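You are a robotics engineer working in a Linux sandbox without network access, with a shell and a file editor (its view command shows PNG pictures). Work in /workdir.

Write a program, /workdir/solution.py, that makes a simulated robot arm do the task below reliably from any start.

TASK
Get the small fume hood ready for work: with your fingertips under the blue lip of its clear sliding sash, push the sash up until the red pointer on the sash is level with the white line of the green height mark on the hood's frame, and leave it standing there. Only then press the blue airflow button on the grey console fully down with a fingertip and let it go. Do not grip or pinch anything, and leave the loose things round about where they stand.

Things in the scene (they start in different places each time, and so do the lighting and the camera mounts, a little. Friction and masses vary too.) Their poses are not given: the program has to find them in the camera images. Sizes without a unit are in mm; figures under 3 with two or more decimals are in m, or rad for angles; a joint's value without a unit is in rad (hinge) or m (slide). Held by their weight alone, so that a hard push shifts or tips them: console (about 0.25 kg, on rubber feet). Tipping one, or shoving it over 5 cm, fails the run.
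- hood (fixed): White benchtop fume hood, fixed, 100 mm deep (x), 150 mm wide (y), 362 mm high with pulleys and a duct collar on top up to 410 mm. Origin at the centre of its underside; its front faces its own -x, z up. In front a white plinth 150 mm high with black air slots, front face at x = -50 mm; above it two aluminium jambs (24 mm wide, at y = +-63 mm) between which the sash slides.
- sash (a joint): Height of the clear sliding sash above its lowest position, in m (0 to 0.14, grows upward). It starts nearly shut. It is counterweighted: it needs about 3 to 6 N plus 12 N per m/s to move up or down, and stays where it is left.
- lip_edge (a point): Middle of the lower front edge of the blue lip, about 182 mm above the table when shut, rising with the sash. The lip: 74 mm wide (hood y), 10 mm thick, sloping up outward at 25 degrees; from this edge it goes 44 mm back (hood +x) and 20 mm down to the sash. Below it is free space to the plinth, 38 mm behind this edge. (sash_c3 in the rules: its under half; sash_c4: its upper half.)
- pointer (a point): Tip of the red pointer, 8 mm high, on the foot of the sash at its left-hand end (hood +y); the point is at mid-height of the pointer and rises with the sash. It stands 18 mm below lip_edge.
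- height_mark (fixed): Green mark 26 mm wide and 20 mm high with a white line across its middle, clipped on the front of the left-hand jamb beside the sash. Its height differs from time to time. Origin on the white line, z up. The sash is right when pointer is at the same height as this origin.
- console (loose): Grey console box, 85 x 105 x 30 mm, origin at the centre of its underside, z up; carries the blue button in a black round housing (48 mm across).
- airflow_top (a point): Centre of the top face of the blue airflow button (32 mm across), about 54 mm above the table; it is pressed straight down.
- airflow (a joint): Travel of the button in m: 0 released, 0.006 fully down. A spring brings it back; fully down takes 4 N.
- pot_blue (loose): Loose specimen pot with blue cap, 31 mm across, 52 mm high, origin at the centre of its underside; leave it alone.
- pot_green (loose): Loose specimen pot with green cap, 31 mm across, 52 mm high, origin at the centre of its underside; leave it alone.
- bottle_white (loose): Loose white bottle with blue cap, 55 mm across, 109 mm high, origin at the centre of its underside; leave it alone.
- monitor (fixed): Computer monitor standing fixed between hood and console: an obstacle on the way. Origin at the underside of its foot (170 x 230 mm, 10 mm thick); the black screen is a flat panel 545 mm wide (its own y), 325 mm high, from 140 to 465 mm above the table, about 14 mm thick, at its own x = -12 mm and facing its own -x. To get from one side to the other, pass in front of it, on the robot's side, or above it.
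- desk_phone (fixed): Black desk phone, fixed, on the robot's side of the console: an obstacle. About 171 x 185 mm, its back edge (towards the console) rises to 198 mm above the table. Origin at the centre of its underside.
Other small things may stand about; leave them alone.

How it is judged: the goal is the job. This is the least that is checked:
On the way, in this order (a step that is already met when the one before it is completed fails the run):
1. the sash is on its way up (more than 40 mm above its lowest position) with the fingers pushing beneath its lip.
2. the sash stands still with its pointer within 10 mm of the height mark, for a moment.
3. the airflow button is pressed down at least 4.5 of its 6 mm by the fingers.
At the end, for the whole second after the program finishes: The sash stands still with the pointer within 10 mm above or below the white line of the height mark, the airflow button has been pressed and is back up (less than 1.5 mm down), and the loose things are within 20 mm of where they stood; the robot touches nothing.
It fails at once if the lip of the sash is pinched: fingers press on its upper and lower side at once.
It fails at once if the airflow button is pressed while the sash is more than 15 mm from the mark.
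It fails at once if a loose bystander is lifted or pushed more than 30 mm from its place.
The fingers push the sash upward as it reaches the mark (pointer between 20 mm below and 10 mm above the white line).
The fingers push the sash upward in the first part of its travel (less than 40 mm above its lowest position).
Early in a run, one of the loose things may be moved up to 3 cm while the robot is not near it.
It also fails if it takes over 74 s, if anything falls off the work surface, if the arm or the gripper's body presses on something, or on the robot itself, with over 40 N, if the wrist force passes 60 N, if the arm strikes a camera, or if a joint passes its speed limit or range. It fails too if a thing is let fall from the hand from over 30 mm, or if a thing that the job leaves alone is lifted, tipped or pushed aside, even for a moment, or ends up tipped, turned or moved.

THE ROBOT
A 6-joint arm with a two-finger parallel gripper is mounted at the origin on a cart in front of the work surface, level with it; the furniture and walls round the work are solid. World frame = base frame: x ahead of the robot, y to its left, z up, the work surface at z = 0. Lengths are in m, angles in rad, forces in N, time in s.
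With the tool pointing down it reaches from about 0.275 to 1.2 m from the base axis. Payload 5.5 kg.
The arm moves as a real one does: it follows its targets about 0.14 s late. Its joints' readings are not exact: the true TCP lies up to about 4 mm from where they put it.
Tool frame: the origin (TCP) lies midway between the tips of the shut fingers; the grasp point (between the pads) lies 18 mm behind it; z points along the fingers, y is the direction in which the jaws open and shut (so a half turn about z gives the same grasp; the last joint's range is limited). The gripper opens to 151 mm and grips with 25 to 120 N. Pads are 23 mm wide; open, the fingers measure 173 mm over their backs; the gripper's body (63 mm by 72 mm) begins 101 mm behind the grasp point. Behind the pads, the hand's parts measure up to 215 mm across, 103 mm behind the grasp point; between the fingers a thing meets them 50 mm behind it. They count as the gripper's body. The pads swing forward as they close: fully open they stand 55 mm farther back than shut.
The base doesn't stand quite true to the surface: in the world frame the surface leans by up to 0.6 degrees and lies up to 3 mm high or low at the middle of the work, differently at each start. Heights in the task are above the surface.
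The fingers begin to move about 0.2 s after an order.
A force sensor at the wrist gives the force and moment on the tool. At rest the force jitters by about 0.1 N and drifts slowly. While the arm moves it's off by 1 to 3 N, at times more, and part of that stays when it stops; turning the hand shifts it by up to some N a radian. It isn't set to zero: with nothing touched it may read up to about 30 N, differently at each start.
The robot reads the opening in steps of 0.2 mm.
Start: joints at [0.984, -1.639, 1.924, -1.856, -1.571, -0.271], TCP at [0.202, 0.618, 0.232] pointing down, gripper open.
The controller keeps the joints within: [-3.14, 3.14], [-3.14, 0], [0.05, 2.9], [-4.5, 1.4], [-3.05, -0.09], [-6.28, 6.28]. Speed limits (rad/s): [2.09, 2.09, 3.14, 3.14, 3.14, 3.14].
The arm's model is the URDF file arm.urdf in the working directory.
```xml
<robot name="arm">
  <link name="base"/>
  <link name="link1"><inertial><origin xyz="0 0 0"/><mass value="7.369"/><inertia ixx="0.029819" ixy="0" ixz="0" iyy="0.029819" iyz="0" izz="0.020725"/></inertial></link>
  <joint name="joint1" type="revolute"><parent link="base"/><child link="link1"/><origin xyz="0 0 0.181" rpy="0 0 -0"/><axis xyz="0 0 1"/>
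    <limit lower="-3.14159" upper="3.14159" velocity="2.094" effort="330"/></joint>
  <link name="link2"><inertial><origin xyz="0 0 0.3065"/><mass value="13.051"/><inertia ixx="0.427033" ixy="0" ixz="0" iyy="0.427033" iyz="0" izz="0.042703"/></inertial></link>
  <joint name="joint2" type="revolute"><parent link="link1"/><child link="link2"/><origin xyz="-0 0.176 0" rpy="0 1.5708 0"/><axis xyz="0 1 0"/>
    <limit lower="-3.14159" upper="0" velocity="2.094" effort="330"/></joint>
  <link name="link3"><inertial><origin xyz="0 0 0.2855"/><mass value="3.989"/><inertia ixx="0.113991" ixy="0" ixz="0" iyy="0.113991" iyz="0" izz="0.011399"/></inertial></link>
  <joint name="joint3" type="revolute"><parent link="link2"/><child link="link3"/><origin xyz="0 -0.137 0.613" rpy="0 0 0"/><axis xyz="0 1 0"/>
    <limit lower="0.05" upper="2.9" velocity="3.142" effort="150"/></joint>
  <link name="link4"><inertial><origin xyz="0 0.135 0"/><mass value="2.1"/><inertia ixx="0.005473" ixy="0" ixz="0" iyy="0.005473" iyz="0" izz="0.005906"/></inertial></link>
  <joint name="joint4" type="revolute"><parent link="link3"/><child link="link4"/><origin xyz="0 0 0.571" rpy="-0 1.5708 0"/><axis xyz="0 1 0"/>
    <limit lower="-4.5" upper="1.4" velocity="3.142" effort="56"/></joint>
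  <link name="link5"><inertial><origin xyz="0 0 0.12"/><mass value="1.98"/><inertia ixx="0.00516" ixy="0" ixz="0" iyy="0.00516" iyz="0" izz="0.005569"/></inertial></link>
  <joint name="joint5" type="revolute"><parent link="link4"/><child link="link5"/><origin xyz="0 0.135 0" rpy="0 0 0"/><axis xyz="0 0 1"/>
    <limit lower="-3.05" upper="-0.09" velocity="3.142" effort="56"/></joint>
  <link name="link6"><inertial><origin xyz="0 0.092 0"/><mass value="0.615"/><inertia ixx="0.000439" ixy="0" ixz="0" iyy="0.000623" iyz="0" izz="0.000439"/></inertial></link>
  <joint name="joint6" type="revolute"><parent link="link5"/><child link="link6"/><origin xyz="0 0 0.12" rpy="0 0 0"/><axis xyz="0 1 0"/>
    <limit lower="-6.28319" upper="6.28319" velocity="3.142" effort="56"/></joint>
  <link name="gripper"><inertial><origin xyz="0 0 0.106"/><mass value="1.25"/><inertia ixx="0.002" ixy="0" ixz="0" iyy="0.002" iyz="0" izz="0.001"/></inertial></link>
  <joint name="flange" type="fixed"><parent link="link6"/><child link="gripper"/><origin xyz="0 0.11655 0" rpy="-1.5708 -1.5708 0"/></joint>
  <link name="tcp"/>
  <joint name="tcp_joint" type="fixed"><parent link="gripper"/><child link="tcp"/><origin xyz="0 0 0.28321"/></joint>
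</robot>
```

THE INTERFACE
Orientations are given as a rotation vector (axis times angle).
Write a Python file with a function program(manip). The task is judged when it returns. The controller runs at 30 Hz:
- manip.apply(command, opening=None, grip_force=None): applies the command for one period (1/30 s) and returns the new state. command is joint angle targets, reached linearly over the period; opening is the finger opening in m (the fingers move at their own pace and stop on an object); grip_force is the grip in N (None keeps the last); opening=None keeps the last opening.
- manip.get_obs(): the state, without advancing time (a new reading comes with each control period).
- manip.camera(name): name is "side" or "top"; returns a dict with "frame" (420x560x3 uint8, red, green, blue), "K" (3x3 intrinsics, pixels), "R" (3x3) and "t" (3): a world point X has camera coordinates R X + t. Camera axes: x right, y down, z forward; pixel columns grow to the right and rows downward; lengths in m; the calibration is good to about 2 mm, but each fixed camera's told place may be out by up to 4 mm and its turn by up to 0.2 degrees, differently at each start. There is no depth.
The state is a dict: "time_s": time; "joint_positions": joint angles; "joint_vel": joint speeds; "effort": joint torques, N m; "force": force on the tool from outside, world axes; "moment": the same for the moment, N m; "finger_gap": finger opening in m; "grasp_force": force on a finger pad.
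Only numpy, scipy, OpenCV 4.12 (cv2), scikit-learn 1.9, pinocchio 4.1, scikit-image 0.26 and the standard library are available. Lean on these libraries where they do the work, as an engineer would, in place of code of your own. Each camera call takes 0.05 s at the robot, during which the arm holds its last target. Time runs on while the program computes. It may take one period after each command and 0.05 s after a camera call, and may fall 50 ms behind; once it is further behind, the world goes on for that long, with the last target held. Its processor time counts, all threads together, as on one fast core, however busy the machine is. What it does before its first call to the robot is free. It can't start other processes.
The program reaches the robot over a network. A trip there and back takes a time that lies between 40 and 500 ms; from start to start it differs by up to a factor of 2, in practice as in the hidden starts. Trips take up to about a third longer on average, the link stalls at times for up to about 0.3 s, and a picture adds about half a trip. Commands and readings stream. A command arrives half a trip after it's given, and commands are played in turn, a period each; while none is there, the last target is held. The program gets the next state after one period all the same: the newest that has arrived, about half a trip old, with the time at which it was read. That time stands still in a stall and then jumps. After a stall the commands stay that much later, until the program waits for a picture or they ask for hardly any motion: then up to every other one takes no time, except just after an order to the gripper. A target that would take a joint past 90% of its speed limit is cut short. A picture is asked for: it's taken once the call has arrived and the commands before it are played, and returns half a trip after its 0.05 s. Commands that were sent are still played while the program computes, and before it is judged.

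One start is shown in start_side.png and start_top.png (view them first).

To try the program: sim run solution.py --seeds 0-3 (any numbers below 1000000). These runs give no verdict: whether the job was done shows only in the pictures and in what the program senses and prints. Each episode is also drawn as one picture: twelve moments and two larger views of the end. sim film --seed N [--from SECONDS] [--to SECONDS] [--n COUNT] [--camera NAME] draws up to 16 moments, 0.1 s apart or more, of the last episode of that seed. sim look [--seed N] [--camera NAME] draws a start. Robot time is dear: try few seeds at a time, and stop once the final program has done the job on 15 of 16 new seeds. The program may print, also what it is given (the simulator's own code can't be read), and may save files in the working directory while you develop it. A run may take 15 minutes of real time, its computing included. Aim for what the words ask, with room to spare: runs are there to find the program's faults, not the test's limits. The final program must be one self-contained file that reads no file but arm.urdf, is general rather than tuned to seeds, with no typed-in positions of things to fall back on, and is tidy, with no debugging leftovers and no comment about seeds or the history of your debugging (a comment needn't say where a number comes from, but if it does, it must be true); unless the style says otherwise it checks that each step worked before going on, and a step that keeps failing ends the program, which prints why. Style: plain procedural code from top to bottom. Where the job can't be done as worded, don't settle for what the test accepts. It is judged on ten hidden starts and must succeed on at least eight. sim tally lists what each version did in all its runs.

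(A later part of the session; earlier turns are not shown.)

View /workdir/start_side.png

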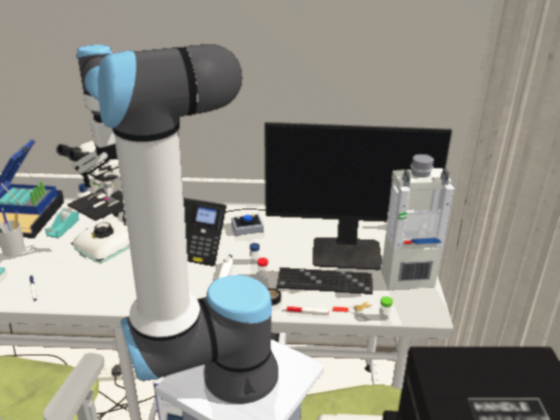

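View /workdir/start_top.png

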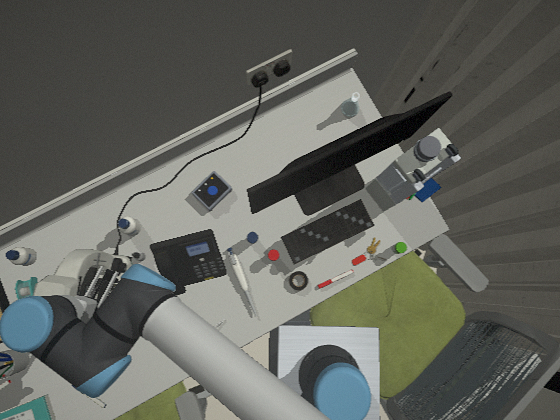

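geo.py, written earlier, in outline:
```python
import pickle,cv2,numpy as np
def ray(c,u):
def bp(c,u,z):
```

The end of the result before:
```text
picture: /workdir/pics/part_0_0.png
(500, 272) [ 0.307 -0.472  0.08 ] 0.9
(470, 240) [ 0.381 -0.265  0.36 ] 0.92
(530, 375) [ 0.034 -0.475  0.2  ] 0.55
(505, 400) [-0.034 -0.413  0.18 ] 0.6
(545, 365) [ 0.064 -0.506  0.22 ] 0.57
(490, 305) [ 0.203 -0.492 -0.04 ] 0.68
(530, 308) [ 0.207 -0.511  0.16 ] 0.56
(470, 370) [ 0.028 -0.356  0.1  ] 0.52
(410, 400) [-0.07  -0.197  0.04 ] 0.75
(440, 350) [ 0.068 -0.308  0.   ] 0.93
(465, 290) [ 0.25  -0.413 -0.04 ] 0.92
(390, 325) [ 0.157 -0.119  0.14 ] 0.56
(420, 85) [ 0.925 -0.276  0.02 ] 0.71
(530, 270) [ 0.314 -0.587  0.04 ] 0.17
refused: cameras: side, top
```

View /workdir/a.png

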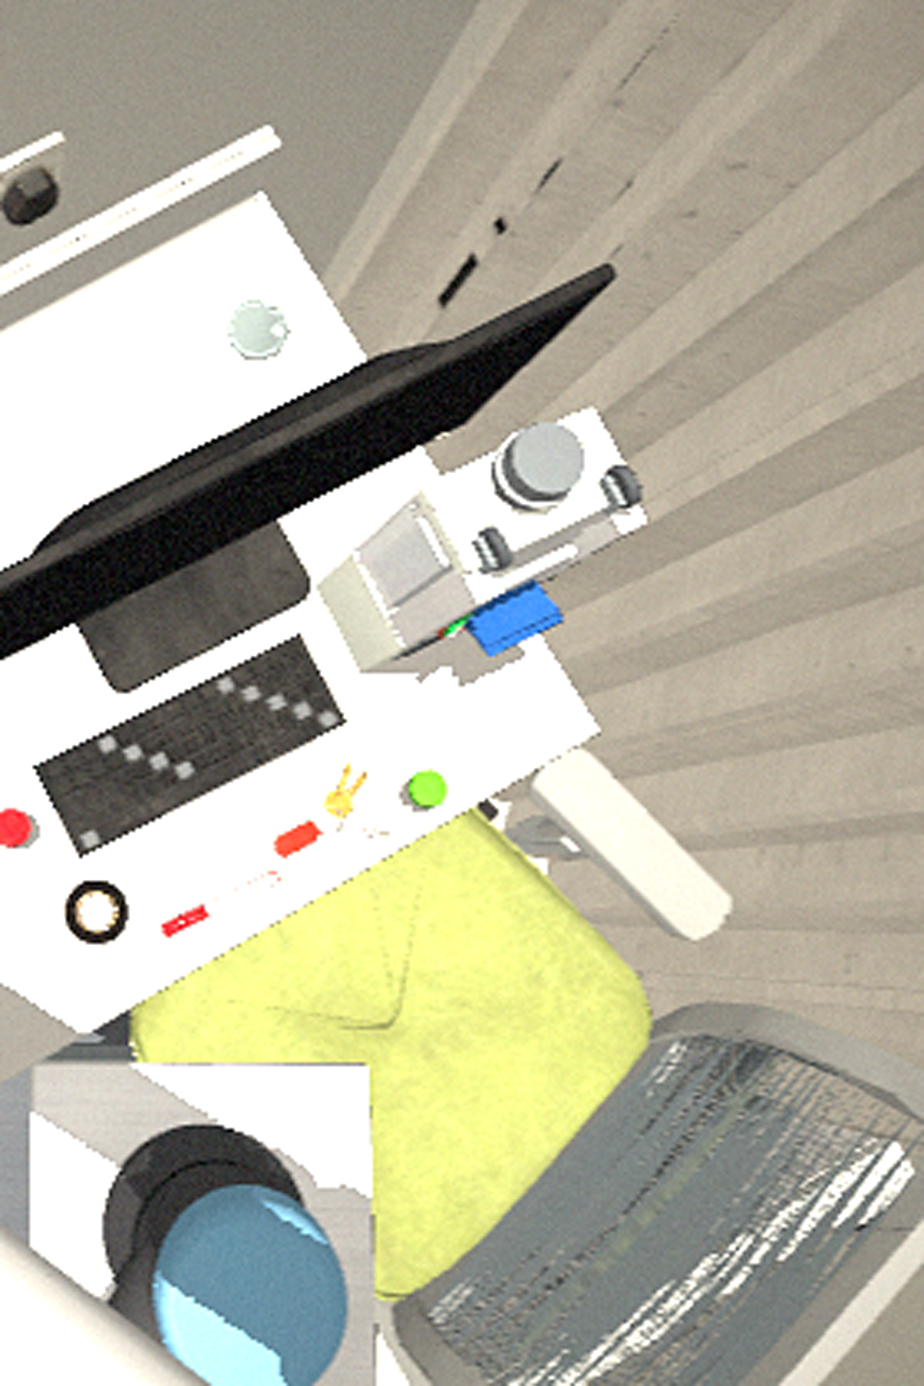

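```bash
cd /workdir; cat > st2.py <<'E'
from geo import *
import pinocchio as pin
from scipy.spatial.transform import Rotation as Ro
D=[pickle.load(open(f"data/s{s}.pkl","rb")) for s in range(6)]
t=D[0]["top"][0]; s=D[0]["side"][0]
def tri(cs,us):
    A=0;b=0
    for c,u in zip(cs,us):
        o,d=ray(c,u);M=np.eye(3)-np.outer(d,d);A=A+M;b=b+M@o
    X=np.linalg.solve(A,b); return X,np.array([np.linalg.norm(pr(c,X)-u) for c,u in zip(cs,us)])
V=np.array([-.5,.866,0]);U=np.array([.866,.5,0])
for a,b in [((418,85),(452.5,224)),((431.5,68.5),(457,192)),((461,221),(450.5,314)),((216,183),(242,214)),((259,186),(258,120)),((466,82),(441,120))]:
    X,e=tri([t,s],[a,b]);print(X,e,"u,v",X@U,X@V)
m=pin.buildModelFromUrdf("arm.urdf");dd=m.createData();F=m.getFrameId("tcp")
def ik(p,R,q):
    q=q.copy()
    for i in range(300):
        pin.framesForwardKinematics(m,dd,q);M=dd.oMf[F]
        e=np.r_[p-M.translation,pin.log3(R@M.rotation.T)]
        J=pin.computeFrameJacobian(m,dd,q,F,pin.LOCAL_WORLD_ALIGNED)
        dq=np.linalg.solve(J.T@J+1e-4*np.eye(6),J.T@e);q+=dq*min(1,.1/abs(dq).max())
    return q
q0=np.array([0.984, -1.639, 1.924, -1.856, -1.571, -0.271])
pin.framesForwardKinematics(m,dd,q0);print(dd.oMf[F])
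for psi in (15,30,45):
  for tilt in (10,22):
   for zz in (.15,.27):
    a,b=np.radians([psi,tilt]);z=np.array([np.cos(a)*np.cos(b),np.sin(a)*np.cos(b),-np.sin(b)]);y=np.array([-np.sin(a),np.cos(a),0]);R=np.c_[np.cross(y,z),y,z]
    q=ik(np.array([.545,-.255,zz]),R,np.array([-1.3,-1.6,2.3,-1.5,-.8,0]))
    pin.framesForwardKinematics(m,dd,q)
    print(psi,tilt,zz,q,[dd.oMi[i].translation.copy() for i in (4,5,6)],"v",round(dd.oMi[6].translation@V,3),round(dd.oMi[5].translation@V,3))
E
python st2.py
```

```text
[ 0.928 -0.269  0.009] [1.237 1.131] u,v 0.668823999314252 -0.6966008286939182
[ 0.925 -0.269  0.14 ] [1.485 1.276] u,v 0.6664855053695748 -0.6949573142809033
[ 0.471 -0.396 -0.007] [1.061 1.172] u,v 0.2094824639194229 -0.5782414323056315
[0.581 0.395 0.044] [0.537 0.473] u,v 0.7007891373624935 0.05146627001508144
[0.491 0.249 0.46 ] [0.786 0.59 ] u,v 0.549777255060922 -0.0299375050282924
[ 0.741 -0.23   0.46 ] [1.75  1.316] u,v 0.5265217054707714 -0.5699988610361508
  R =
    0.31057     0.95055 0.000281799
    0.95055    -0.31057 4.95712e-05
0.000134638 0.000252469          -1
  p = 0.201939 0.617805 0.232296

15 10 0.15 [-1.597 -1.624  2.596 -1.528 -0.335  0.53 ] [array([ 0.031, -0.29 ,  0.321]), array([ 0.166, -0.294,  0.321]), array([ 0.165, -0.357,  0.219])] v -0.391 -0.337
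15 10 0.27 [-1.597 -1.869  2.475 -1.163 -0.335  0.53 ] [array([ 0.031, -0.29 ,  0.441]), array([ 0.166, -0.294,  0.441]), array([ 0.165, -0.357,  0.339])] v -0.391 -0.337
15 22 0.15 [-1.534 -1.789  2.62  -1.897 -0.442  1.022] [array([ 0.048, -0.251,  0.358]), array([ 0.183, -0.246,  0.358]), array([ 0.187, -0.351,  0.3  ])] v -0.397 -0.305
15 22 0.27 [-1.534 -2.001  2.474 -1.539 -0.442  1.022] [array([ 0.048, -0.251,  0.478]), array([ 0.183, -0.246,  0.478]), array([ 0.187, -0.351,  0.42 ])] v -0.397 -0.305
30 10 0.15 [-1.505 -1.442  2.373 -1.31  -0.488  0.339] [array([ 0.066, -0.416,  0.331]), array([ 0.201, -0.407,  0.331]), array([ 0.204, -0.452,  0.219])] v -0.493 -0.453
30 10 0.27 [-1.505 -1.632  2.274 -1.022 -0.488  0.339] [array([ 0.066, -0.416,  0.451]), array([ 0.201, -0.407,  0.451]), array([ 0.204, -0.452,  0.339])] v -0.493 -0.453
30 22 0.15 [-1.46  -1.605  2.404 -1.588 -0.556  0.707] [array([ 0.08 , -0.371,  0.384]), array([ 0.215, -0.356,  0.384]), array([ 0.224, -0.44 ,  0.3  ])] v -0.493 -0.415
30 22 0.27 [-1.46  -1.771  2.278 -1.296 -0.556  0.707] [array([ 0.08 , -0.371,  0.504]), array([ 0.215, -0.356,  0.504]), array([ 0.224, -0.44 ,  0.42 ])] v -0.493 -0.415
45 10 0.15 [-1.403 -1.294  2.165 -1.166 -0.639  0.24 ] [array([ 0.128, -0.521,  0.334]), array([ 0.261, -0.499,  0.334]), array([ 0.267, -0.533,  0.219])] v -0.595 -0.562
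45 10 0.27 [-1.403 -1.451  2.079 -0.923 -0.639  0.24 ] [array([ 0.128, -0.521,  0.454]), array([ 0.261, -0.499,  0.454]), array([ 0.267, -0.533,  0.339])] v -0.595 -0.562
45 22 0.15 [-1.37  -1.444  2.202 -1.39  -0.687  0.515] [array([ 0.136, -0.475,  0.397]), array([ 0.269, -0.448,  0.397]), array([ 0.283, -0.517,  0.3  ])] v -0.589 -0.522
45 22 0.27 [-1.37  -1.582  2.089 -1.139 -0.687  0.515] [array([ 0.136, -0.475,  0.517]), array([ 0.269, -0.448,  0.517]), array([ 0.283, -0.517,  0.42 ])] v -0.589 -0.522
```

```bash
cd /workdir; cat > p1.py <<'E'
from geo import *
from skimage import measure
D=[pickle.load(open(f"data/s{s}.pkl","rb")) for s in range(6)]
def bpm(c,uv,z):
    o=-c["R"].T@c["t"]; d=np.c_[uv,np.ones(len(uv))]@np.linalg.inv(c["K"]).T@c["R"]; return o+d*((z-o[2])/d[:,2])[:,None]
rows=[];rows2=[];rows3=[]
for d in D:
    t=d["top"][0];s=d["side"][0]
    f=np.mean([x["frame"] for x in d["top"]],0); 
    b=(f[...,2]-f[...,0])/(f[...,2]+f[...,0]+20)
    lab=measure.label(b>.3)
    for r in measure.regionprops(lab):
        if r.area>25:
            uv=r.coords[:,::-1]; col=f[lab==r.label].mean(0)
            print("  ",r.area,np.array(r.centroid[::-1]),col,b[lab==r.label].mean().round(2))
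            if r.centroid[1]>400 and r.centroid[0]<250: P=bpm(t,uv,.186)[:,:2]
    best=None
    for a in np.radians(np.arange(0,60,.5)):
        ax=np.array([np.cos(a),np.sin(a)]);x=np.sort(P@ax)
        sc=x[:40].mean()-x.mean(); 
        sc=x[25:50].mean()-x[:25].mean()
        if best is None or sc<best[0]:best=(sc,a,x[:25].mean()-.0015)
    _,a,x0=best;ax=np.array([np.cos(a),np.sin(a),0]);ay=np.array([-ax[1],ax[0],0])
    y=P@ay[:2];y=y[P@ax[:2]<x0+.012];y0=(y.max()+y.min())/2
    O=ax*(x0+.088)+ay*y0;print("yaw",np.degrees(a),"O",O,"w",np.ptp(y))
    Y,Z=np.meshgrid(np.arange(.1,-.1,-.0005),np.arange(.38,0,-.0005))
    X=O-.05*ax+Y[...,None]*ay+Z[...,None]*[0,0,1]
    uv=pr(s,X.reshape(-1,3)).reshape(*Y.shape,2).astype(np.float32)
    im=cv2.remap(s["frame"],uv[...,0],uv[...,1],cv2.INTER_CUBIC)
    for z in (.15,.164):im[int((.38-z)/.0005),::3]=(255,255,0)
    for yy in (.063,-.063,0):im[::4,int((.1-yy)/.0005)]=(255,255,0)
    rows.append(im)
    Y,Xx=np.meshgrid(np.arange(.12,-.08,-.0005),np.arange(0,-.11,-.0005))
    X=O+Xx[...,None]*ax+Y[...,None]*ay+[0,0,.17]
    uv=pr(t,X.reshape(-1,3)).reshape(*Y.shape,2).astype(np.float32)
    im=cv2.remap(f.astype(np.uint8),uv[...,0],uv[...,1],cv2.INTER_CUBIC)
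    for z in (.05,.088):im[int(z/.0005),::3]=(255,255,0)
    rows2.append(im)
    rows3.append(np.vstack([cv2.resize(f.astype(np.uint8)[155:215,180:250],None,fx=6,fy=6,interpolation=cv2.INTER_CUBIC),cv2.resize(s["frame"][200:245,210:280],None,fx=6,fy=6,interpolation=cv2.INTER_CUBIC)]))
m=lambda r:np.vstack([np.hstack(r[:3]),np.hstack(r[3:])])[:,:,::-1]
cv2.imwrite("a.png",m(rows));cv2.imwrite("b.png",m(rows2));cv2.imwrite("c.png",m(rows3))
E
python p1.py
```

View /workdir/a.png

View /workdir/b.png

View /workdir/c.png

```text
   363.0 [434.994 187.006] [ 31.36   68.837 118.043] 0.51
   87.0 [216.115 182.299] [ 29.793  78.195 152.609] 0.61
   64.0 [129.891 226.047] [27.406 48.484 78.562] 0.41
   70.0 [261.343 232.857] [37.564 56.55  86.814] 0.34
   27.0 [208.037 240.185] [31.944 49.426 90.352] 0.41
   92.0 [ 17.489 255.033] [17.984 34.478 57.549] 0.42
   52.0 [  1.558 308.615] [ 6.875 17.24  40.5  ] 0.5
   99.0 [  9.808 359.283] [ 8.591 18.51  45.939] 0.51
yaw 26.5 O [ 0.607 -0.22   0.   ] w 0.07386487765106065
   236.0 [426.53  170.877] [ 31.43   67.511 109.877] 0.49
   93.0 [207.785 186.817] [ 27.968  75.306 140.823] 0.59
   41.0 [258.732 215.951] [31.463 50.085 75.012] 0.35
   73.0 [124.973 219.384] [21.055 39.027 62.027] 0.4
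   85.0 [  9.047 252.824] [15.465 30.771 50.329] 0.41
   66.0 [  6.273 356.955] [ 7.182 17.432 44.439] 0.52
yaw 43.0 O [ 0.605 -0.192  0.   ] w 0.0710107477302575
   348.0 [426.73  180.971] [15.616 35.019 61.917] 0.48
   86.0 [216.186 183.36 ] [ 40.953  86.064 163.076] 0.55
   61.0 [126.541 221.18 ] [30.279 53.352 86.082] 0.41
   58.0 [261.931 221.293] [38.086 58.25  88.698] 0.35
   30.0 [203.367 236.867] [32.767 49.717 89.083] 0.4
   82.0 [ 19.524 257.549] [18.287 37.024 65.256] 0.45
   139.0 [  3.345 307.647] [10.23  19.227 42.029] 0.45
   104.0 [ 14.019 360.125] [ 5.615 12.394 34.817] 0.49
yaw 27.5 O [ 0.593 -0.216  0.   ] w 0.07289013984581982
   285.0 [436.204 182.982] [ 31.316  68.554 121.784] 0.52
   82.0 [220.939 189.085] [ 44.226  88.555 159.945] 0.51
   71.0 [136.127 215.127] [24.69  44.254 73.345] 0.41
   75.0 [259.387 222.04 ] [39.06  58.487 91.793] 0.35
   32.0 [204.25  236.625] [34.516 51.344 94.266] 0.41
   83.0 [ 20.578 254.205] [17.572 33.09  56.62 ] 0.42
   152.0 [  3.632 303.204] [ 8.898 18.681 42.112] 0.48
   106.0 [ 14.453 356.519] [ 7.722 17.104 45.868] 0.53
yaw 36.0 O [ 0.587 -0.225  0.   ] w 0.0739926062584077
   366.0 [424.366 181.347] [ 36.422  84.732 139.418] 0.53
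   88.0 [205.773 194.42 ] [ 37.801  98.67  184.165] 0.6
   62.0 [122.29  227.177] [30.952 56.218 91.468] 0.43
   79.0 [251.127 230.709] [ 44.93   68.892 104.949] 0.35
   36.0 [198.278 248.222] [ 37.694  56.681 101.542] 0.4
   95.0 [  9.726 269.032] [13.421 29.479 55.674] 0.46
   33.0 [  5.273 371.606] [ 5.364 11.773 33.985] 0.49
   41.0 [  7.122 376.073] [ 5.939 14.22  42.134] 0.53
   58.0 [ 43.638 417.121] [ 59.905 124.672 124.552] 0.32
yaw 25.0 O [ 0.617 -0.215  0.   ] w 0.07374045595000223
   336.0 [420.884 178.985] [ 35.811  78.344 134.251] 0.52
   84.0 [214.202 182.702] [ 38.893  92.649 176.792] 0.58
   57.0 [254.596 222.667] [42.57  63.789 96.202] 0.34
   66.0 [125.909 226.167] [28.273 50.098 80.606] 0.41
   86.0 [ 18.523 258.477] [13.878 29.994 57.442] 0.47
   90.0 [  2.278 309.9  ] [ 6.939 14.189 34.122] 0.45
   102.0 [ 11.618 361.049] [ 6.701 14.706 40.402] 0.5
   30.0 [ 89.8 388.6] [18.983 34.5   66.167] 0.45
   393.0 [ 42.364 411.219] [ 59.589 122.746 125.336] 0.32
yaw 29.500000000000004 O [ 0.612 -0.202  0.   ] w 0.07178040835322502
```

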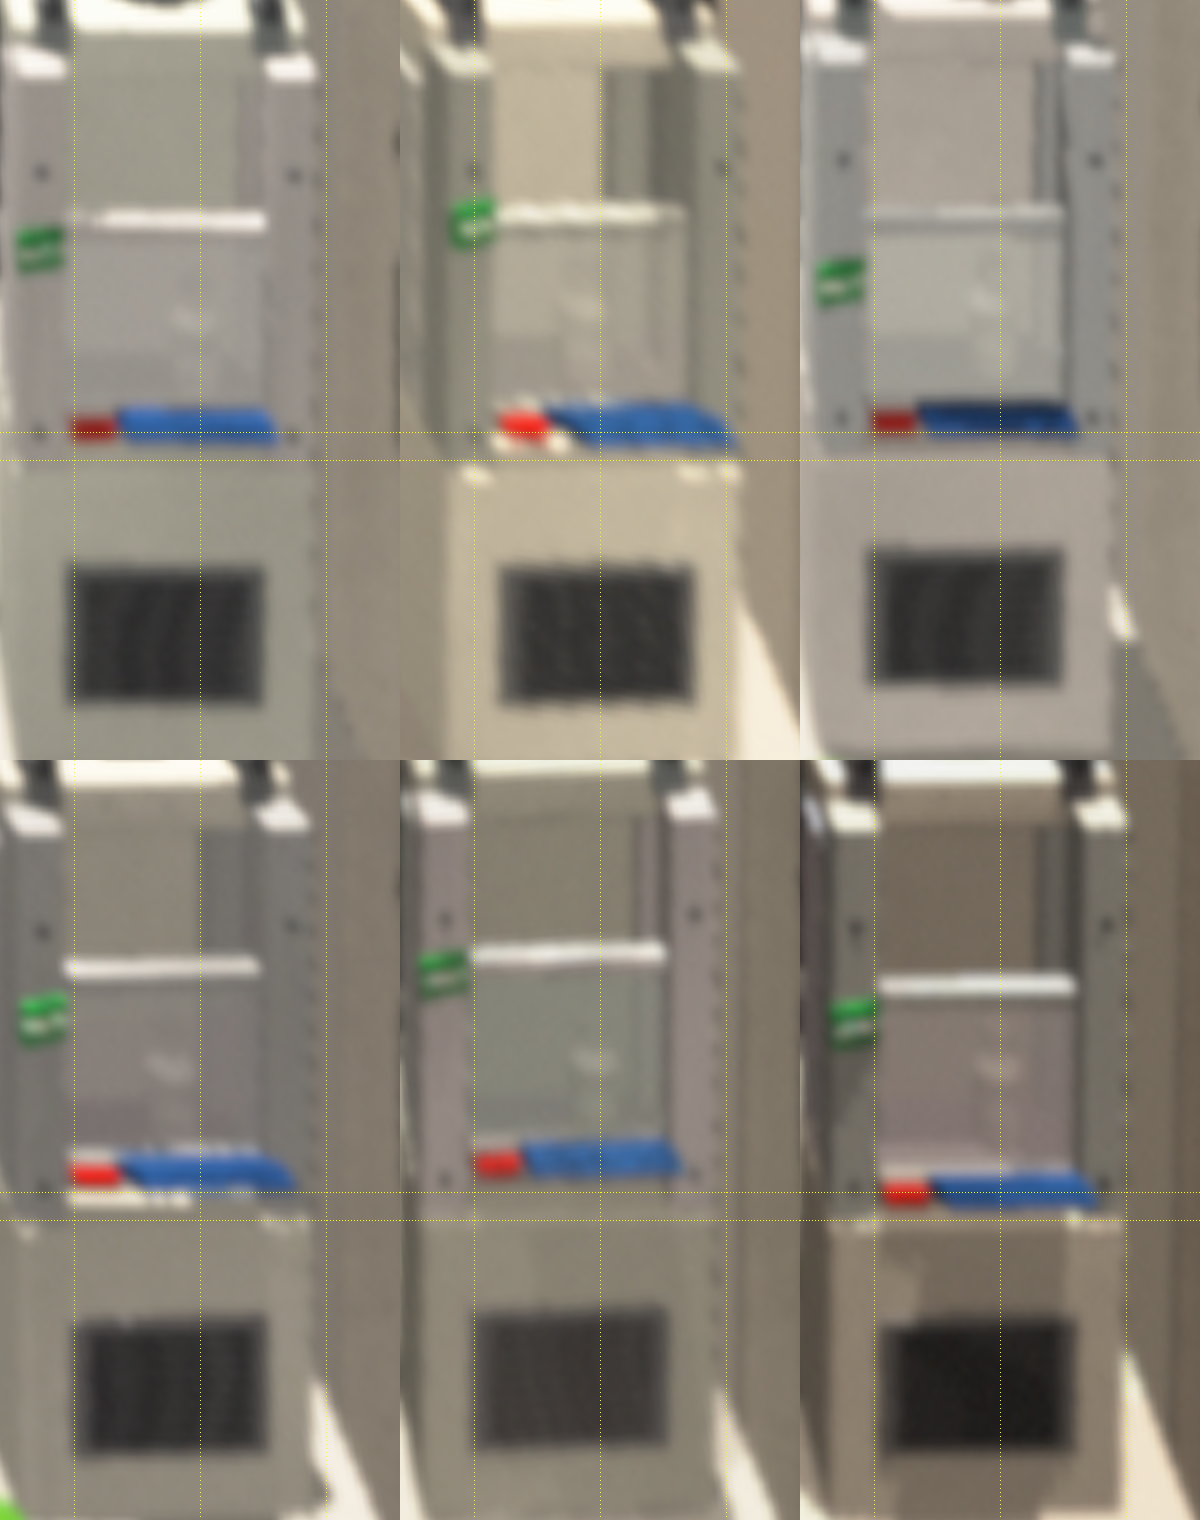

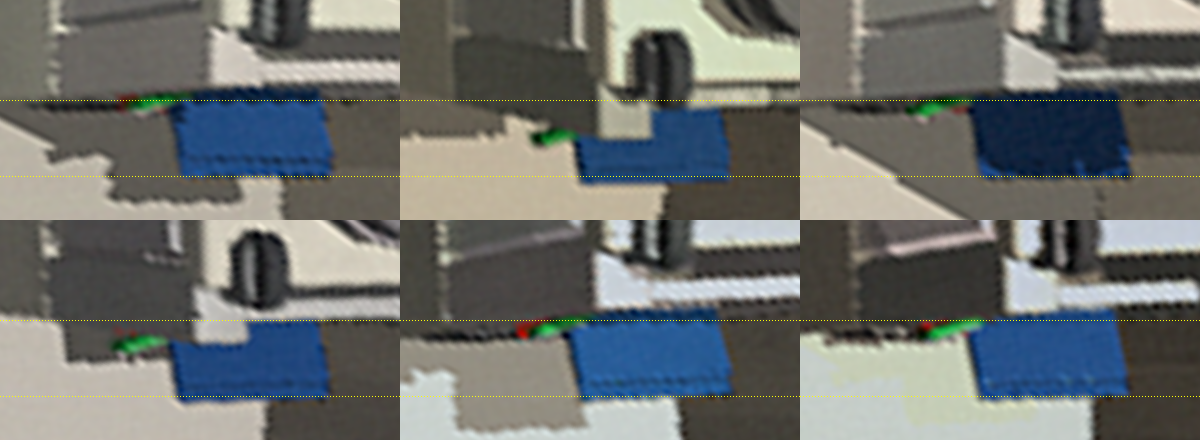

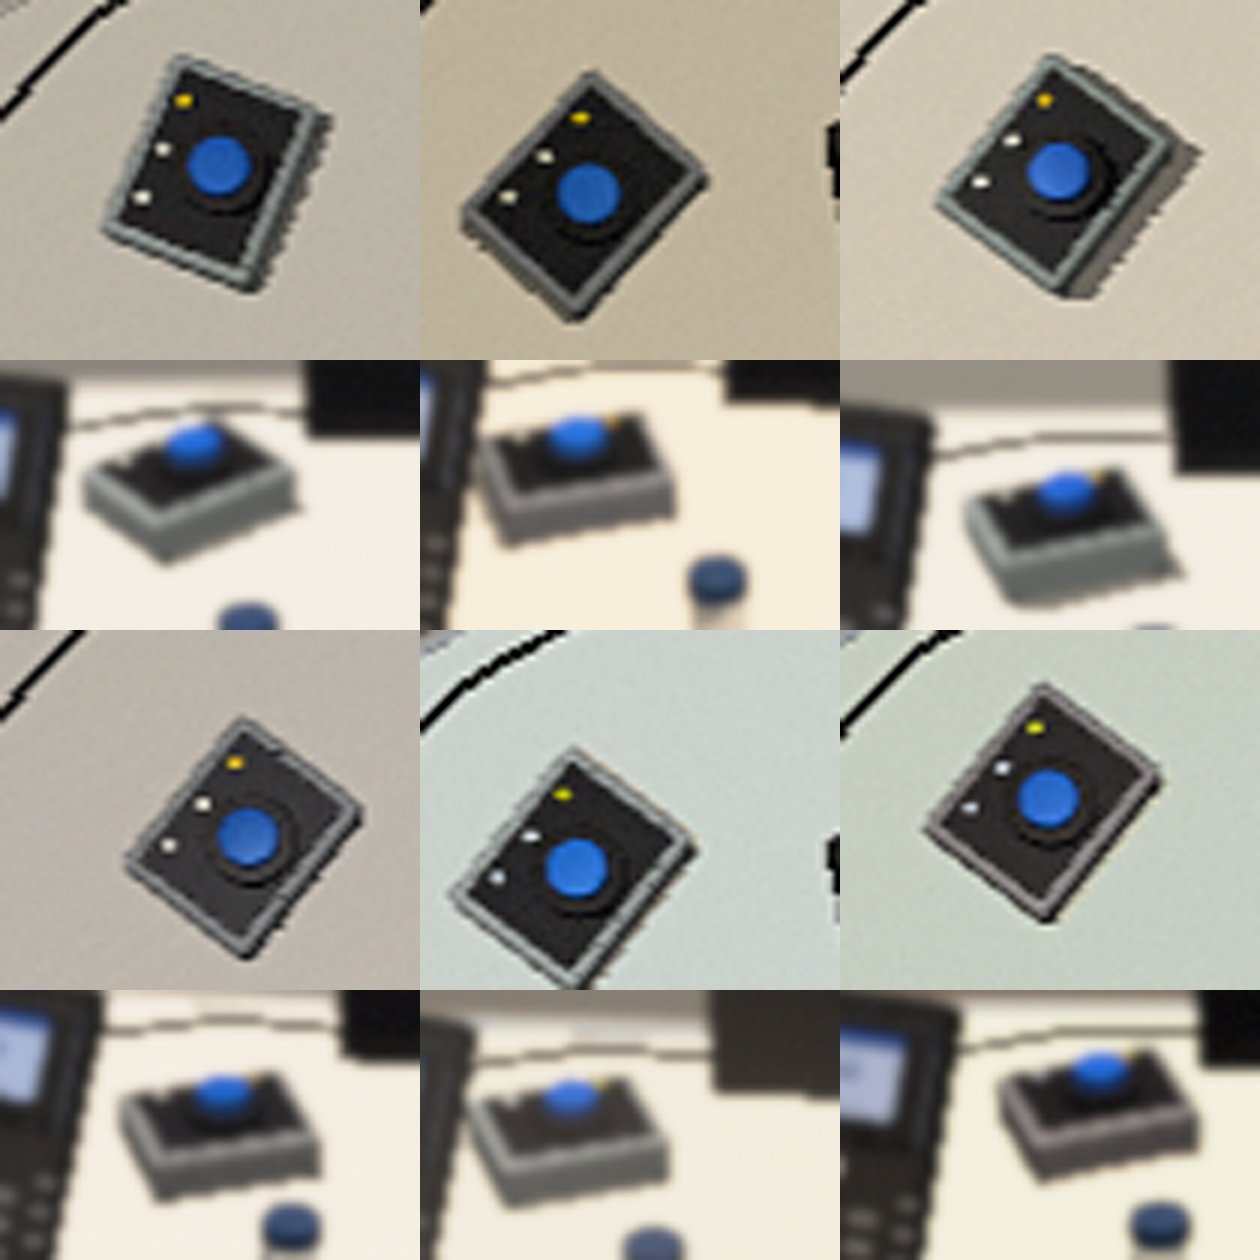

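```bash
cd /workdir; cat > lean.py <<'E'
exec(open("st2.py").read().split("q0=np")[0])
def clear(q):
    pin.framesForwardKinematics(m,dd,q)
    o=[dd.oMi[i] for i in range(7)]
    segs=[(o[3].translation,o[4].translation),(o[4].act(np.array([0,-.01,0])),o[5].translation),(o[5].translation,o[6].translation),(o[6].translation,o[6].act(np.array([0,.3,0])))]
    P=np.vstack([np.linspace(a,b,30) for a,b in segs]);L=np.c_[P@U,P@V,P[:,2]]
    lo=np.array([.54,-.57,.14]);hi=np.array([.57,-.03,.465])
    return np.linalg.norm(L-np.clip(L,lo,hi),axis=1).min()-.06
for B in ([.58,.392,.054],.70*U+.0*V+[0,0,.054]):
 for az in (30,60,90,120,150,180):
  r=[]
  for tilt in (0,10,15,20,25,30):
    a,b=np.radians([az,tilt]);l=np.array([np.cos(a),np.sin(a),0]);z=-l*np.sin(b)-np.array([0,0,np.cos(b)]);x=np.cross(l,[0,0,-1]);R=np.c_[x,np.cross(z,x),z]
    q=ik(np.array(B),R,np.array([.4,-1.5,1.9,-1.9,-1.57,0]));r.append(clear(q))
  print(az,np.array(r),q)
for d in D:
    f=d["top"][0]["frame"].astype(float);w=(f[160:210,190:240,2]-f[160:210,190:240,0])>60;c=np.argwhere(w).mean(0)[::-1]+[190,160];X=bp(d["top"][0],c,.054)
    f=d["side"][0]["frame"].astype(float);w=(f[200:232,225:260,2]-f[200:232,225:260,0])>100;c=np.argwhere(w).mean(0)[::-1]+[225,200];Y=bp(d["side"][0],c,.053)
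    print(X@U,X@V,(Y-X)@U,(Y-X)@V)
E
python lean.py
```

```text
[ 0.928 -0.269  0.009] [1.237 1.131] u,v 0.668823999314252 -0.6966008286939182
[ 0.925 -0.269  0.14 ] [1.485 1.276] u,v 0.6664855053695748 -0.6949573142809033
[ 0.471 -0.396 -0.007] [1.061 1.172] u,v 0.2094824639194229 -0.5782414323056315
[0.581 0.395 0.044] [0.537 0.473] u,v 0.7007891373624935 0.05146627001508144
[0.491 0.249 0.46 ] [0.786 0.59 ] u,v 0.549777255060922 -0.0299375050282924
[ 0.741 -0.23   0.46 ] [1.75  1.316] u,v 0.5265217054707714 -0.5699988610361508
30 [-0.06  -0.024 -0.005  0.012  0.025  0.034] [ 0.384 -1.106  1.597 -1.542 -1.64  -1.692]
60 [-0.06  -0.03  -0.01   0.009  0.025  0.038] [ 0.495 -1.128  1.644 -1.63  -1.836 -2.061]
90 [-0.06  -0.037 -0.012  0.012  0.034  0.054] [ 0.584 -1.203  1.79  -1.85  -2.001 -2.49 ]
120 [-0.06  -0.046 -0.018  0.01   0.038  0.065] [ 0.63  -1.304  1.997 -2.203 -2.091  3.264]
150 [-0.06  -0.048 -0.023  0.002  0.026  0.049] [ 0.604 -1.4    2.21  -2.624 -2.039  2.64 ]
180 [-0.06  -0.022  0.004  0.029  0.052  0.073] [ 0.476 -1.482  2.379 -2.942 -1.802  1.991]
30 [-0.06  -0.028 -0.007  0.01   0.023  0.032] [ 0.329 -1.105  1.597 -1.547 -1.668 -1.74 ]
60 [-0.06  -0.034 -0.015 -0.001  0.012  0.022] [ 0.438 -1.136  1.659 -1.652 -1.861 -2.114]
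90 [-0.06  -0.051 -0.041 -0.022 -0.001  0.019] [ 0.522 -1.216  1.816 -1.89  -2.019 -2.555]
120 [-0.06  -0.06  -0.059 -0.032 -0.004  0.022] [ 0.56  -1.318  2.027 -2.258 -2.094  3.184]
150 [-0.06  -0.049 -0.033 -0.019 -0.     0.02 ] [ 0.522 -1.412  2.237 -2.678 -2.018  2.552]
180 [-0.06  -0.025  0.004  0.031  0.031  0.031] [ 0.381 -1.492  2.396 -2.967 -1.758  1.904]
0.7008842064907059 0.04860826619766146 -0.011029709518304441 0.002962132028816254
0.6632076659224633 0.07325733783702296 -0.011575492466210938 -0.011206675446723652
0.6835295569826451 0.04478005841840082 0.005034828836904104 0.006214340603172132
0.6538876173128261 0.04599279249013696 -0.010697842169948863 -0.0027505765140202402
0.6818813975913846 0.06634888306577279 -0.0025273450013640927 -0.0012498983665308533
0.6927983642301945 0.042499843876627044 0.001579413228135019 0.0025214997993951997
```

```bash
cd /workdir; cat > solution.py <<'E'
"""Raise the fume hood's sash to its height mark, then press the airflow button.

The shut fingers are used as one pusher throughout. Units: m, rad, N, s.
"""
import cv2
import numpy as np
import pinocchio as pin
from scipy import ndimage
from skimage import measure

PERIOD = 1 / 30
UP = np.array([0.0, 0.0, 1.0])

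# Sizes of the things in the scene.
LIP_HEIGHT = 0.182          # lower front edge, sash shut
LIP_WIDTH = 0.074
LIP_SLOPE = np.radians(25)
LIP_TO_FRONT = 0.038        # from the lip's edge back to the hood's front
SASH_TRAVEL = 0.140
POINTER_HEIGHT = 0.164      # sash shut
BUTTON_HEIGHT = 0.054
BUTTON_DIAMETER = 0.032
SCREEN_WIDTH = 0.545
SCREEN_BOTTOM, SCREEN_TOP = 0.140, 0.465
PHONE_SIZE = (0.171, 0.185)
PHONE_HEIGHT = 0.198

# The hand and how it is used.
TIP_HALF = 0.0115           # half the width of a pad
TRAVEL_HEIGHT = SCREEN_TOP + 0.09
LIFT_PITCH = np.radians(22)  # a little flatter than the lip, so that the tips do the pushing
LIFT_REACH = 0.018          # how far behind the lip's edge the tips push
LIFT_GAP = 0.018            # room between tips and lip on the way in
STANDOFF = 0.050
LEVEL_AIM, LEVEL_LIMIT = 0.003, 0.006
BUMP_FORCE = 20.0

MODEL = pin.buildModelFromUrdf("arm.urdf")
DATA = MODEL.createData()
TCP = MODEL.getFrameId("tcp")


def require(condition, reason):
    if not condition:
        raise RuntimeError(reason)


# ---------------------------------------------------------------- camera geometry

def project(view, points):
    """Pixels (column, row) of world points."""
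    p = (np.asarray(points) @ view["R"].T + view["t"]) @ view["K"].T
    return p[..., :2] / p[..., 2:]


def at_height(view, pixels, z):
    """World points where the rays through these pixels reach height z."""
    eye = -view["R"].T @ view["t"]
    rays = np.c_[pixels, np.ones(len(pixels))] @ np.linalg.inv(view["K"]).T @ view["R"]
    return eye + rays * (z - eye[2]) / rays[:, 2:]


def sample(view, points):
    """Colours seen at a two-dimensional grid of world points."""
    uv = project(view, points).astype(np.float32)
    return cv2.remap(view["frame"].astype(np.float32), uv[..., 0], uv[..., 1], cv2.INTER_LINEAR)


def colourfulness(image, channel):
    """How far one colour channel stands above the other two, whatever the brightness."""
    own = image[..., channel].astype(float)
    others = (image.sum(axis=-1, dtype=float) - own) / 2
    return (own - others) / (own + others + 20)


def blobs(mask, min_area):
    """Connected regions of a mask as (column, row) pixel lists, largest first."""
    regions = [r.coords[:, ::-1] for r in measure.regionprops(measure.label(mask)) if r.area >= min_area]
    return sorted(regions, key=len, reverse=True)


def dark_blobs(view, level, min_area):
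    """Solid regions darker than this share of the bright table top."""
    grey = cv2.blur(cv2.cvtColor(view["frame"], cv2.COLOR_RGB2GRAY), (3, 3))
    dark = (grey < level * np.percentile(grey, 92)).astype(np.uint8)
    return blobs(cv2.morphologyEx(dark, cv2.MORPH_OPEN, np.ones((7, 7), np.uint8)), min_area)


def left_of(direction):
    return np.cross(UP, direction)


def facing_away(along, place):
    """Level unit vector square to `along` that points away from the robot at `place`."""
    normal = left_of(along) / np.linalg.norm(left_of(along))
    return normal * np.sign(normal @ place)


# ---------------------------------------------------------------- finding things

def find_screen(side):
    """Top left corner of the monitor's screen and the direction into the screen."""
    for pixels in dark_blobs(side, 0.27, 3000):
        corners = pixels[[np.argmin(pixels @ [1, 1]), np.argmax(pixels @ [1, -1])]]
        left, right = at_height(side, corners, SCREEN_TOP)
        if abs(np.linalg.norm(left - right) - SCREEN_WIDTH) < 0.04:
            return left, facing_away(left - right, left)
    return None


def find_lip(top, side):
    """Middle of the lip's front edge (sash shut) and the direction into the hood."""
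    for pixels in blobs(colourfulness(top["frame"], 2) > 0.2, 120):
        points = at_height(top, pixels, LIP_HEIGHT + 0.004)
        box = cv2.boxPoints(cv2.minAreaRect(points[:, :2].astype(np.float32)))
        long_side = max(box[1] - box[0], box[2] - box[1], key=np.linalg.norm)
        inward = facing_away(np.r_[long_side, 0], points[0])
        # The frame may hide the back of the lip, so only its front strip is measured.
        for _ in range(3):
            depth = points @ inward
            front = points[depth < np.percentile(depth, 2) + 0.003]
            along = cv2.fitLine(front[:, :2].astype(np.float32), cv2.DIST_HUBER, 0, 0.001, 0.001)[:2, 0]
            inward = facing_away(np.r_[along, 0], points[0])
        depth = points @ inward
        edge_depth = np.percentile(depth, 1)
        across = points[depth < edge_depth + 0.012] @ left_of(inward)
        edge = edge_depth * inward + (across.min() + across.max()) / 2 * left_of(inward) + LIP_HEIGHT * UP
        if abs(np.ptp(across) - LIP_WIDTH) < 0.012 and read_gauge(side, edge, inward):
            return edge, inward
    return None


def read_gauge(side, edge, inward):
    """Heights of the red pointer and of the green mark's line, read on the hood's front plane."""
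    heights = POINTER_HEIGHT + np.arange(-0.025, SASH_TRAVEL + 0.025, 0.001)
    across = np.arange(0.015, 0.115, 0.001)
    grid = edge + LIP_TO_FRONT * inward + across[:, None] * left_of(inward) + (heights - edge[2])[:, None, None] * UP
    front = sample(side, grid)
    found = []
    for channel, threshold, size in ((0, 0.20, (18, 7)), (1, 0.10, (20, 17))):
        strength = colourfulness(front, channel)
        strength -= np.median(strength)
        # Closing bridges the white line between the mark's two green halves.
        regions = blobs(ndimage.binary_closing(strength > threshold, np.ones((9, 1))), 80)
        if not regions or np.any(np.ptp(regions[0], axis=0) < size) or np.any(np.ptp(regions[0], axis=0) > 40):
            return None
        found.append(heights[regions[0][:, 1]].mean())
    return tuple(found)


def find_button(top):
    """Centre of the button's top: a blue disc of the right size with black all round it."""
    image = top["frame"].astype(float)
    angles = np.linspace(0, 2 * np.pi, 24, endpoint=False)
    ring = 0.023 * np.c_[np.cos(angles), np.sin(angles), 0 * angles]
    for pixels in blobs(colourfulness(image, 2) > 0.2, 40):
        blue = (image[..., 2] - image[..., 0])[pixels[:, 1], pixels[:, 0]]
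        points = at_height(top, pixels[blue > 0.5 * np.median(blue)], BUTTON_HEIGHT)
        centre = points.mean(axis=0)
        diameters = 4 * np.sqrt(np.linalg.eigvalsh(np.cov(points[:, :2].T)))
        surround = np.percentile(sample(top, (centre + ring)[None]).mean(axis=-1), 80)
        if np.all(abs(diameters - BUTTON_DIAMETER) < 0.006) and surround < 0.4 * np.percentile(image, 92):
            return centre
    return None


def find_phone(top):
    """Outline of the phone, taken at the height of its raised back edge."""
    for pixels in dark_blobs(top, 0.33, 1200):
        sides = cv2.minAreaRect(at_height(top, pixels, PHONE_HEIGHT / 2)[:, :2].astype(np.float32))[1]
        if np.all(abs(np.sort(sides) - PHONE_SIZE) < 0.045):
            return cv2.convexHull(at_height(top, pixels, PHONE_HEIGHT)[:, :2].astype(np.float32))
    return None


def look_for(manip, what, finder, cameras, *known):
    """Run a finder on fresh pictures, three times at most."""
    for _ in range(3):
        found = finder(*[manip.camera(name) for name in cameras], *known)
        if found is not None:
            return found
    raise RuntimeError(f"cannot see {what}")


# ---------------------------------------------------------------- moving the arm

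def tool_pose(q):
    pin.framesForwardKinematics(MODEL, DATA, q)
    return DATA.oMf[TCP].translation.copy(), DATA.oMf[TCP].rotation.copy()


def tool_rotation(fingers, jaws):
    return np.c_[np.cross(jaws, fingers), jaws, fingers]


def solve_ik(position, rotation, q):
    """Joint angles for a tool pose, found by damped Newton steps from q."""
    for _ in range(100):
        now, turned = tool_pose(q)
        error = np.r_[position - now, pin.log3(rotation @ turned.T)]
        if np.linalg.norm(error) < 1e-6:
            inside = np.all(q > MODEL.lowerPositionLimit + 0.05) and np.all(q < MODEL.upperPositionLimit - 0.05)
            require(inside, "a pose lies beyond the joint limits")
            return q
        jacobian = pin.computeFrameJacobian(MODEL, DATA, q, TCP, pin.LOCAL_WORLD_ALIGNED)
        step = np.linalg.solve(jacobian.T @ jacobian + 1e-5 * np.eye(6), jacobian.T @ error)
        q = q + step * min(1.0, 0.2 / abs(step).max())
    raise RuntimeError("a pose is out of reach")


def smooth_steps(duration):
    """Shares of a move, one per period, with least jerk. The peak speed is 1.875 times the mean."""
    s = np.linspace(0, 1, int(max(duration, 0.4) / PERIOD) + 1)[1:]
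    return s ** 3 * (10 - 15 * s + 6 * s ** 2)


def follow(manip, path):
    """Stream a path of joint targets and stop if the hand runs into something."""
    free = manip.get_obs()["force"]
    for q in path:
        state = manip.apply(q)
        require(np.linalg.norm(state["force"] - free) < BUMP_FORCE, "the hand ran into something")
    return path[-1]


def settle(manip, q):
    """Hold q until the arm reports that it has come to rest there; returns the force at rest."""
    forces = []
    for _ in range(120):
        state = manip.apply(q)
        there = abs(state["joint_positions"] - q).max() < 0.002 and abs(state["joint_vel"]).max() < 0.005
        forces = forces + [state["force"]] if there else []
        if len(forces) == 4:
            return np.mean(forces, axis=0)
    raise RuntimeError("the arm did not reach its target")


def move_straight(manip, q, goal, speed):
    """Move the fingertips along a line without turning the hand."""
    start, rotation = tool_pose(q)
    path = []
    for share in smooth_steps(np.linalg.norm(goal - start) / speed):
        q = solve_ik(start + share * (goal - start), rotation, q)
        path.append(q)
    return follow(manip, path)


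def swing_over(manip, q, goal):
    """Move in joint space between two poses at travel height, above everything on the desk."""
    path = q + smooth_steps(abs(goal - q).max() / 0.6)[:, None] * (goal - q)
    require(min(tool_pose(p)[0][2] for p in path) > SCREEN_TOP + 0.04, "the way across is too low")
    return follow(manip, path)


def above(point):
    return np.r_[point[:2], TRAVEL_HEIGHT]


def plan_turn(q, position, rotation):
    """Joint angles for a distant pose, of the two alike rolls of the hand the one nearer to q."""
    now = tool_pose(q)[0]
    swing = np.arctan2(position[1], position[0]) - np.arctan2(now[1], now[0])
    guess = np.r_[q[0] + swing, -1.6, 1.6, -1.6, -1.57, q[5]]
    goal = solve_ik(position, rotation, guess)
    goal[5] -= np.pi * np.round((goal[5] - q[5]) / np.pi)
    return goal


# ---------------------------------------------------------------- the job

def shut_fingers(manip, q):
    for _ in range(150):
        if manip.apply(q, opening=0.0, grip_force=40.0)["finger_gap"] < 0.002:
            return
    raise RuntimeError("the fingers did not shut")


def raise_sash(manip, q, edge, inward, heading):
    """Push the sash up to the mark from beneath its lip, then withdraw to travel height."""
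    pointer, mark = look_for(manip, "the pointer and the mark", read_gauge, ["side"], edge, inward)
    fingers = np.cos(LIFT_PITCH) * heading - np.sin(LIFT_PITCH) * UP
    rotation = tool_rotation(fingers, left_of(heading))
    underside = edge + LIFT_REACH * (inward - np.tan(LIP_SLOPE) * UP)
    touching = underside - TIP_HALF * np.cross(fingers, left_of(heading))
    beneath = touching - LIFT_GAP * UP
    outside = beneath - STANDOFF * heading

    q = swing_over(manip, q, plan_turn(q, above(outside), rotation))
    q = move_straight(manip, q, outside, 0.16)
    settle(manip, q)
    q = move_straight(manip, q, beneath, 0.04)
    settle(manip, q)

    # The first push stops short; the pictures then tell how much is left.
    rise = mark - pointer - 0.025
    for _ in range(4):
        before = pointer
        q = move_straight(manip, q, touching + rise * UP, 0.03)
        settle(manip, q)
        manip.camera("side"); manip.camera("top")
        q = move_straight(manip, q, beneath, 0.07)
        settle(manip, q)
        pointer, _ = look_for(manip, "the pointer", read_gauge, ["side"], edge, inward)
        print(f"pointer {1000 * (pointer - mark):+.1f} mm from the mark")
        if mark - pointer < LEVEL_AIM:
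            break
        require(pointer > before + 0.001, "the sash does not rise")
        q = move_straight(manip, q, touching + (rise - 0.006) * UP, 0.07)
        rise += mark - pointer
    require(abs(mark - pointer) < LEVEL_LIMIT, "the pointer is not level with the mark")

    q = move_straight(manip, q, outside, 0.06)
    return move_straight(manip, q, above(outside), 0.16)


def program(manip):
    try:
        q = manip.get_obs()["joint_positions"]
        corner, desk = look_for(manip, "the monitor", find_screen, ["side"])
        edge, inward = look_for(manip, "the lip of the sash", find_lip, ["top", "side"])
        q = move_straight(manip, q, above(tool_pose(q)[0]), 0.16)
        shut_fingers(manip, q)
        q = raise_sash(manip, q, edge, inward, desk)
        settle(manip, q)
        manip.camera("side"); manip.camera("top")
    except RuntimeError as failure:
        print(f"Stopped: {failure}.")
E
cat > ptest.py <<'E'
import pickle,glob,numpy as np,time
from solution import *
np.set_printoptions(precision=3,suppress=True)
for s in range(6):
    d=pickle.load(open(f"data/s{s}.pkl","rb"))
  
    for i in range(2):
        t,sd=d["top"][i],d["side"][i];t0=time.time()
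        c,n=find_screen(sd);e,w=find_lip(t,sd);g=read_gauge(sd,e,w);ph=find_phone(t)
        print(s,c,round(np.degrees(np.arctan2(n[1],n[0])),1),e,round(np.degrees(np.arctan2(w[1],w[0])),1),np.array(g)*1000,round(1000*(g[1]-g[0]),1),find_button(t),None if ph is None else ph.mean(0),round(time.time()-t0,2))
    q=d["obs"]["joint_positions"];p,R=tool_pose(q);q=solve_ik(above(p),R,q)
    f=np.cos(LIFT_PITCH)*n-np.sin(LIFT_PITCH)*UP
    g=plan_turn(q,above(e-.035*n),tool_rotation(f,left_of(n)));P=[];V=[]
    for a in np.linspace(0,1,50):
        P.append(tool_pose(q+a*(g-q))[0]);V+=[DATA.oMi[i].translation@[-.5,.866,0] for i in range(1,7)]
    print(q,g,np.min(P,0),np.max(P,0),min(V))
E
python ptest.py
```

```text
0 [0.474 0.236 0.465] 27.1 [ 0.529 -0.259  0.182] 26.6 [165.172 256.414] 91.2 [0.583 0.392 0.054] [[0.176 0.706]] 0.08
0 [0.474 0.236 0.465] 27.1 [ 0.529 -0.259  0.182] 26.6 [165.124 256.386] 91.3 [0.583 0.392 0.054] [[0.176 0.713]] 0.04
[ 0.984 -1.638  1.35  -1.283 -1.571 -0.271] [-1.586 -1.916  1.85  -0.646 -0.611  0.615] [ 0.202 -0.275  0.508] [0.542 0.618 0.555] -0.49576264391742775
1 [0.484 0.233 0.465] 27.5 [ 0.541 -0.252  0.182] 44.9 [167.761 270.776] 103.0 [0.538 0.395 0.054] [[0.338 0.439]] 0.04
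1 [0.484 0.233 0.465] 27.5 [ 0.542 -0.252  0.182] 43.3 [166.373 269.062] 102.7 [0.538 0.395 0.054] [[0.341 0.437]] 0.04
[ 0.984 -1.638  1.35  -1.283 -1.571 -0.271] [-1.553 -1.917  1.854 -0.673 -0.592  0.645] [ 0.202 -0.268  0.508] [0.551 0.618 0.555] -0.49440990795400275
2 [0.488 0.25  0.465] 27.2 [ 0.515 -0.256  0.182] 27.7 [168.879 239.93 ] 71.1 [0.57  0.381 0.054] [[0.188 0.738]] 0.04
2 [0.488 0.25  0.465] 27.2 [ 0.515 -0.256  0.182] 27.7 [168.805 239.977] 71.2 [0.57  0.381 0.054] [[0.175 0.733]] 0.04
[ 0.984 -1.638  1.35  -1.283 -1.571 -0.271] [-1.615 -1.922  1.849 -0.611 -0.636  0.579] [ 0.202 -0.272  0.508] [0.529 0.618 0.555] -0.49270192129516677
3 [0.464 0.232 0.465] 29.2 [ 0.516 -0.277  0.182] 36.1 [172.276 251.545] 79.3 [0.543 0.367 0.054] [[0.339 0.422]] 0.04
3 [0.464 0.232 0.465] 29.2 [ 0.516 -0.277  0.182] 36.2 [172.551 251.86 ] 79.3 [0.543 0.367 0.054] [[0.339 0.422]] 0.05
[ 0.984 -1.638  1.35  -1.283 -1.571 -0.271] [-1.597 -1.859  1.806 -0.617 -0.648  0.563] [ 0.202 -0.294  0.505] [0.54  0.618 0.555] -0.5225509538019991
4 [0.484 0.243 0.465] 27.3 [ 0.537 -0.252  0.182] 26.8 [178.67  277.573] 98.9 [0.558 0.398 0.054] [[0.336 0.428]] 0.06
4 [0.484 0.243 0.465] 27.3 [ 0.537 -0.252  0.182] 26.9 [178.755 277.712] 99.0 [0.558 0.398 0.054] [[0.336 0.428]] 0.05
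[ 0.984 -1.638  1.35  -1.283 -1.571 -0.271] [-1.565 -1.921  1.855 -0.663 -0.598  0.635] [ 0.202 -0.268  0.508] [0.547 0.618 0.555] -0.49254652443667024
5 [0.488 0.245 0.465] 26.8 [ 0.535 -0.245  0.182] 30.4 [163.464 250.958] 87.5 [0.578 0.383 0.054] [[0.339 0.414]] 0.05
5 [0.488 0.245 0.465] 26.8 [ 0.535 -0.245  0.182] 30.3 [163.157 250.811] 87.7 [0.578 0.383 0.054] [[0.339 0.418]] 0.05
[ 0.984 -1.638  1.35  -1.283 -1.571 -0.271] [-1.573 -1.942  1.868 -0.655 -0.598  0.636] [ 0.202 -0.261  0.509] [0.542 0.618 0.555] -0.4826859019472226
```

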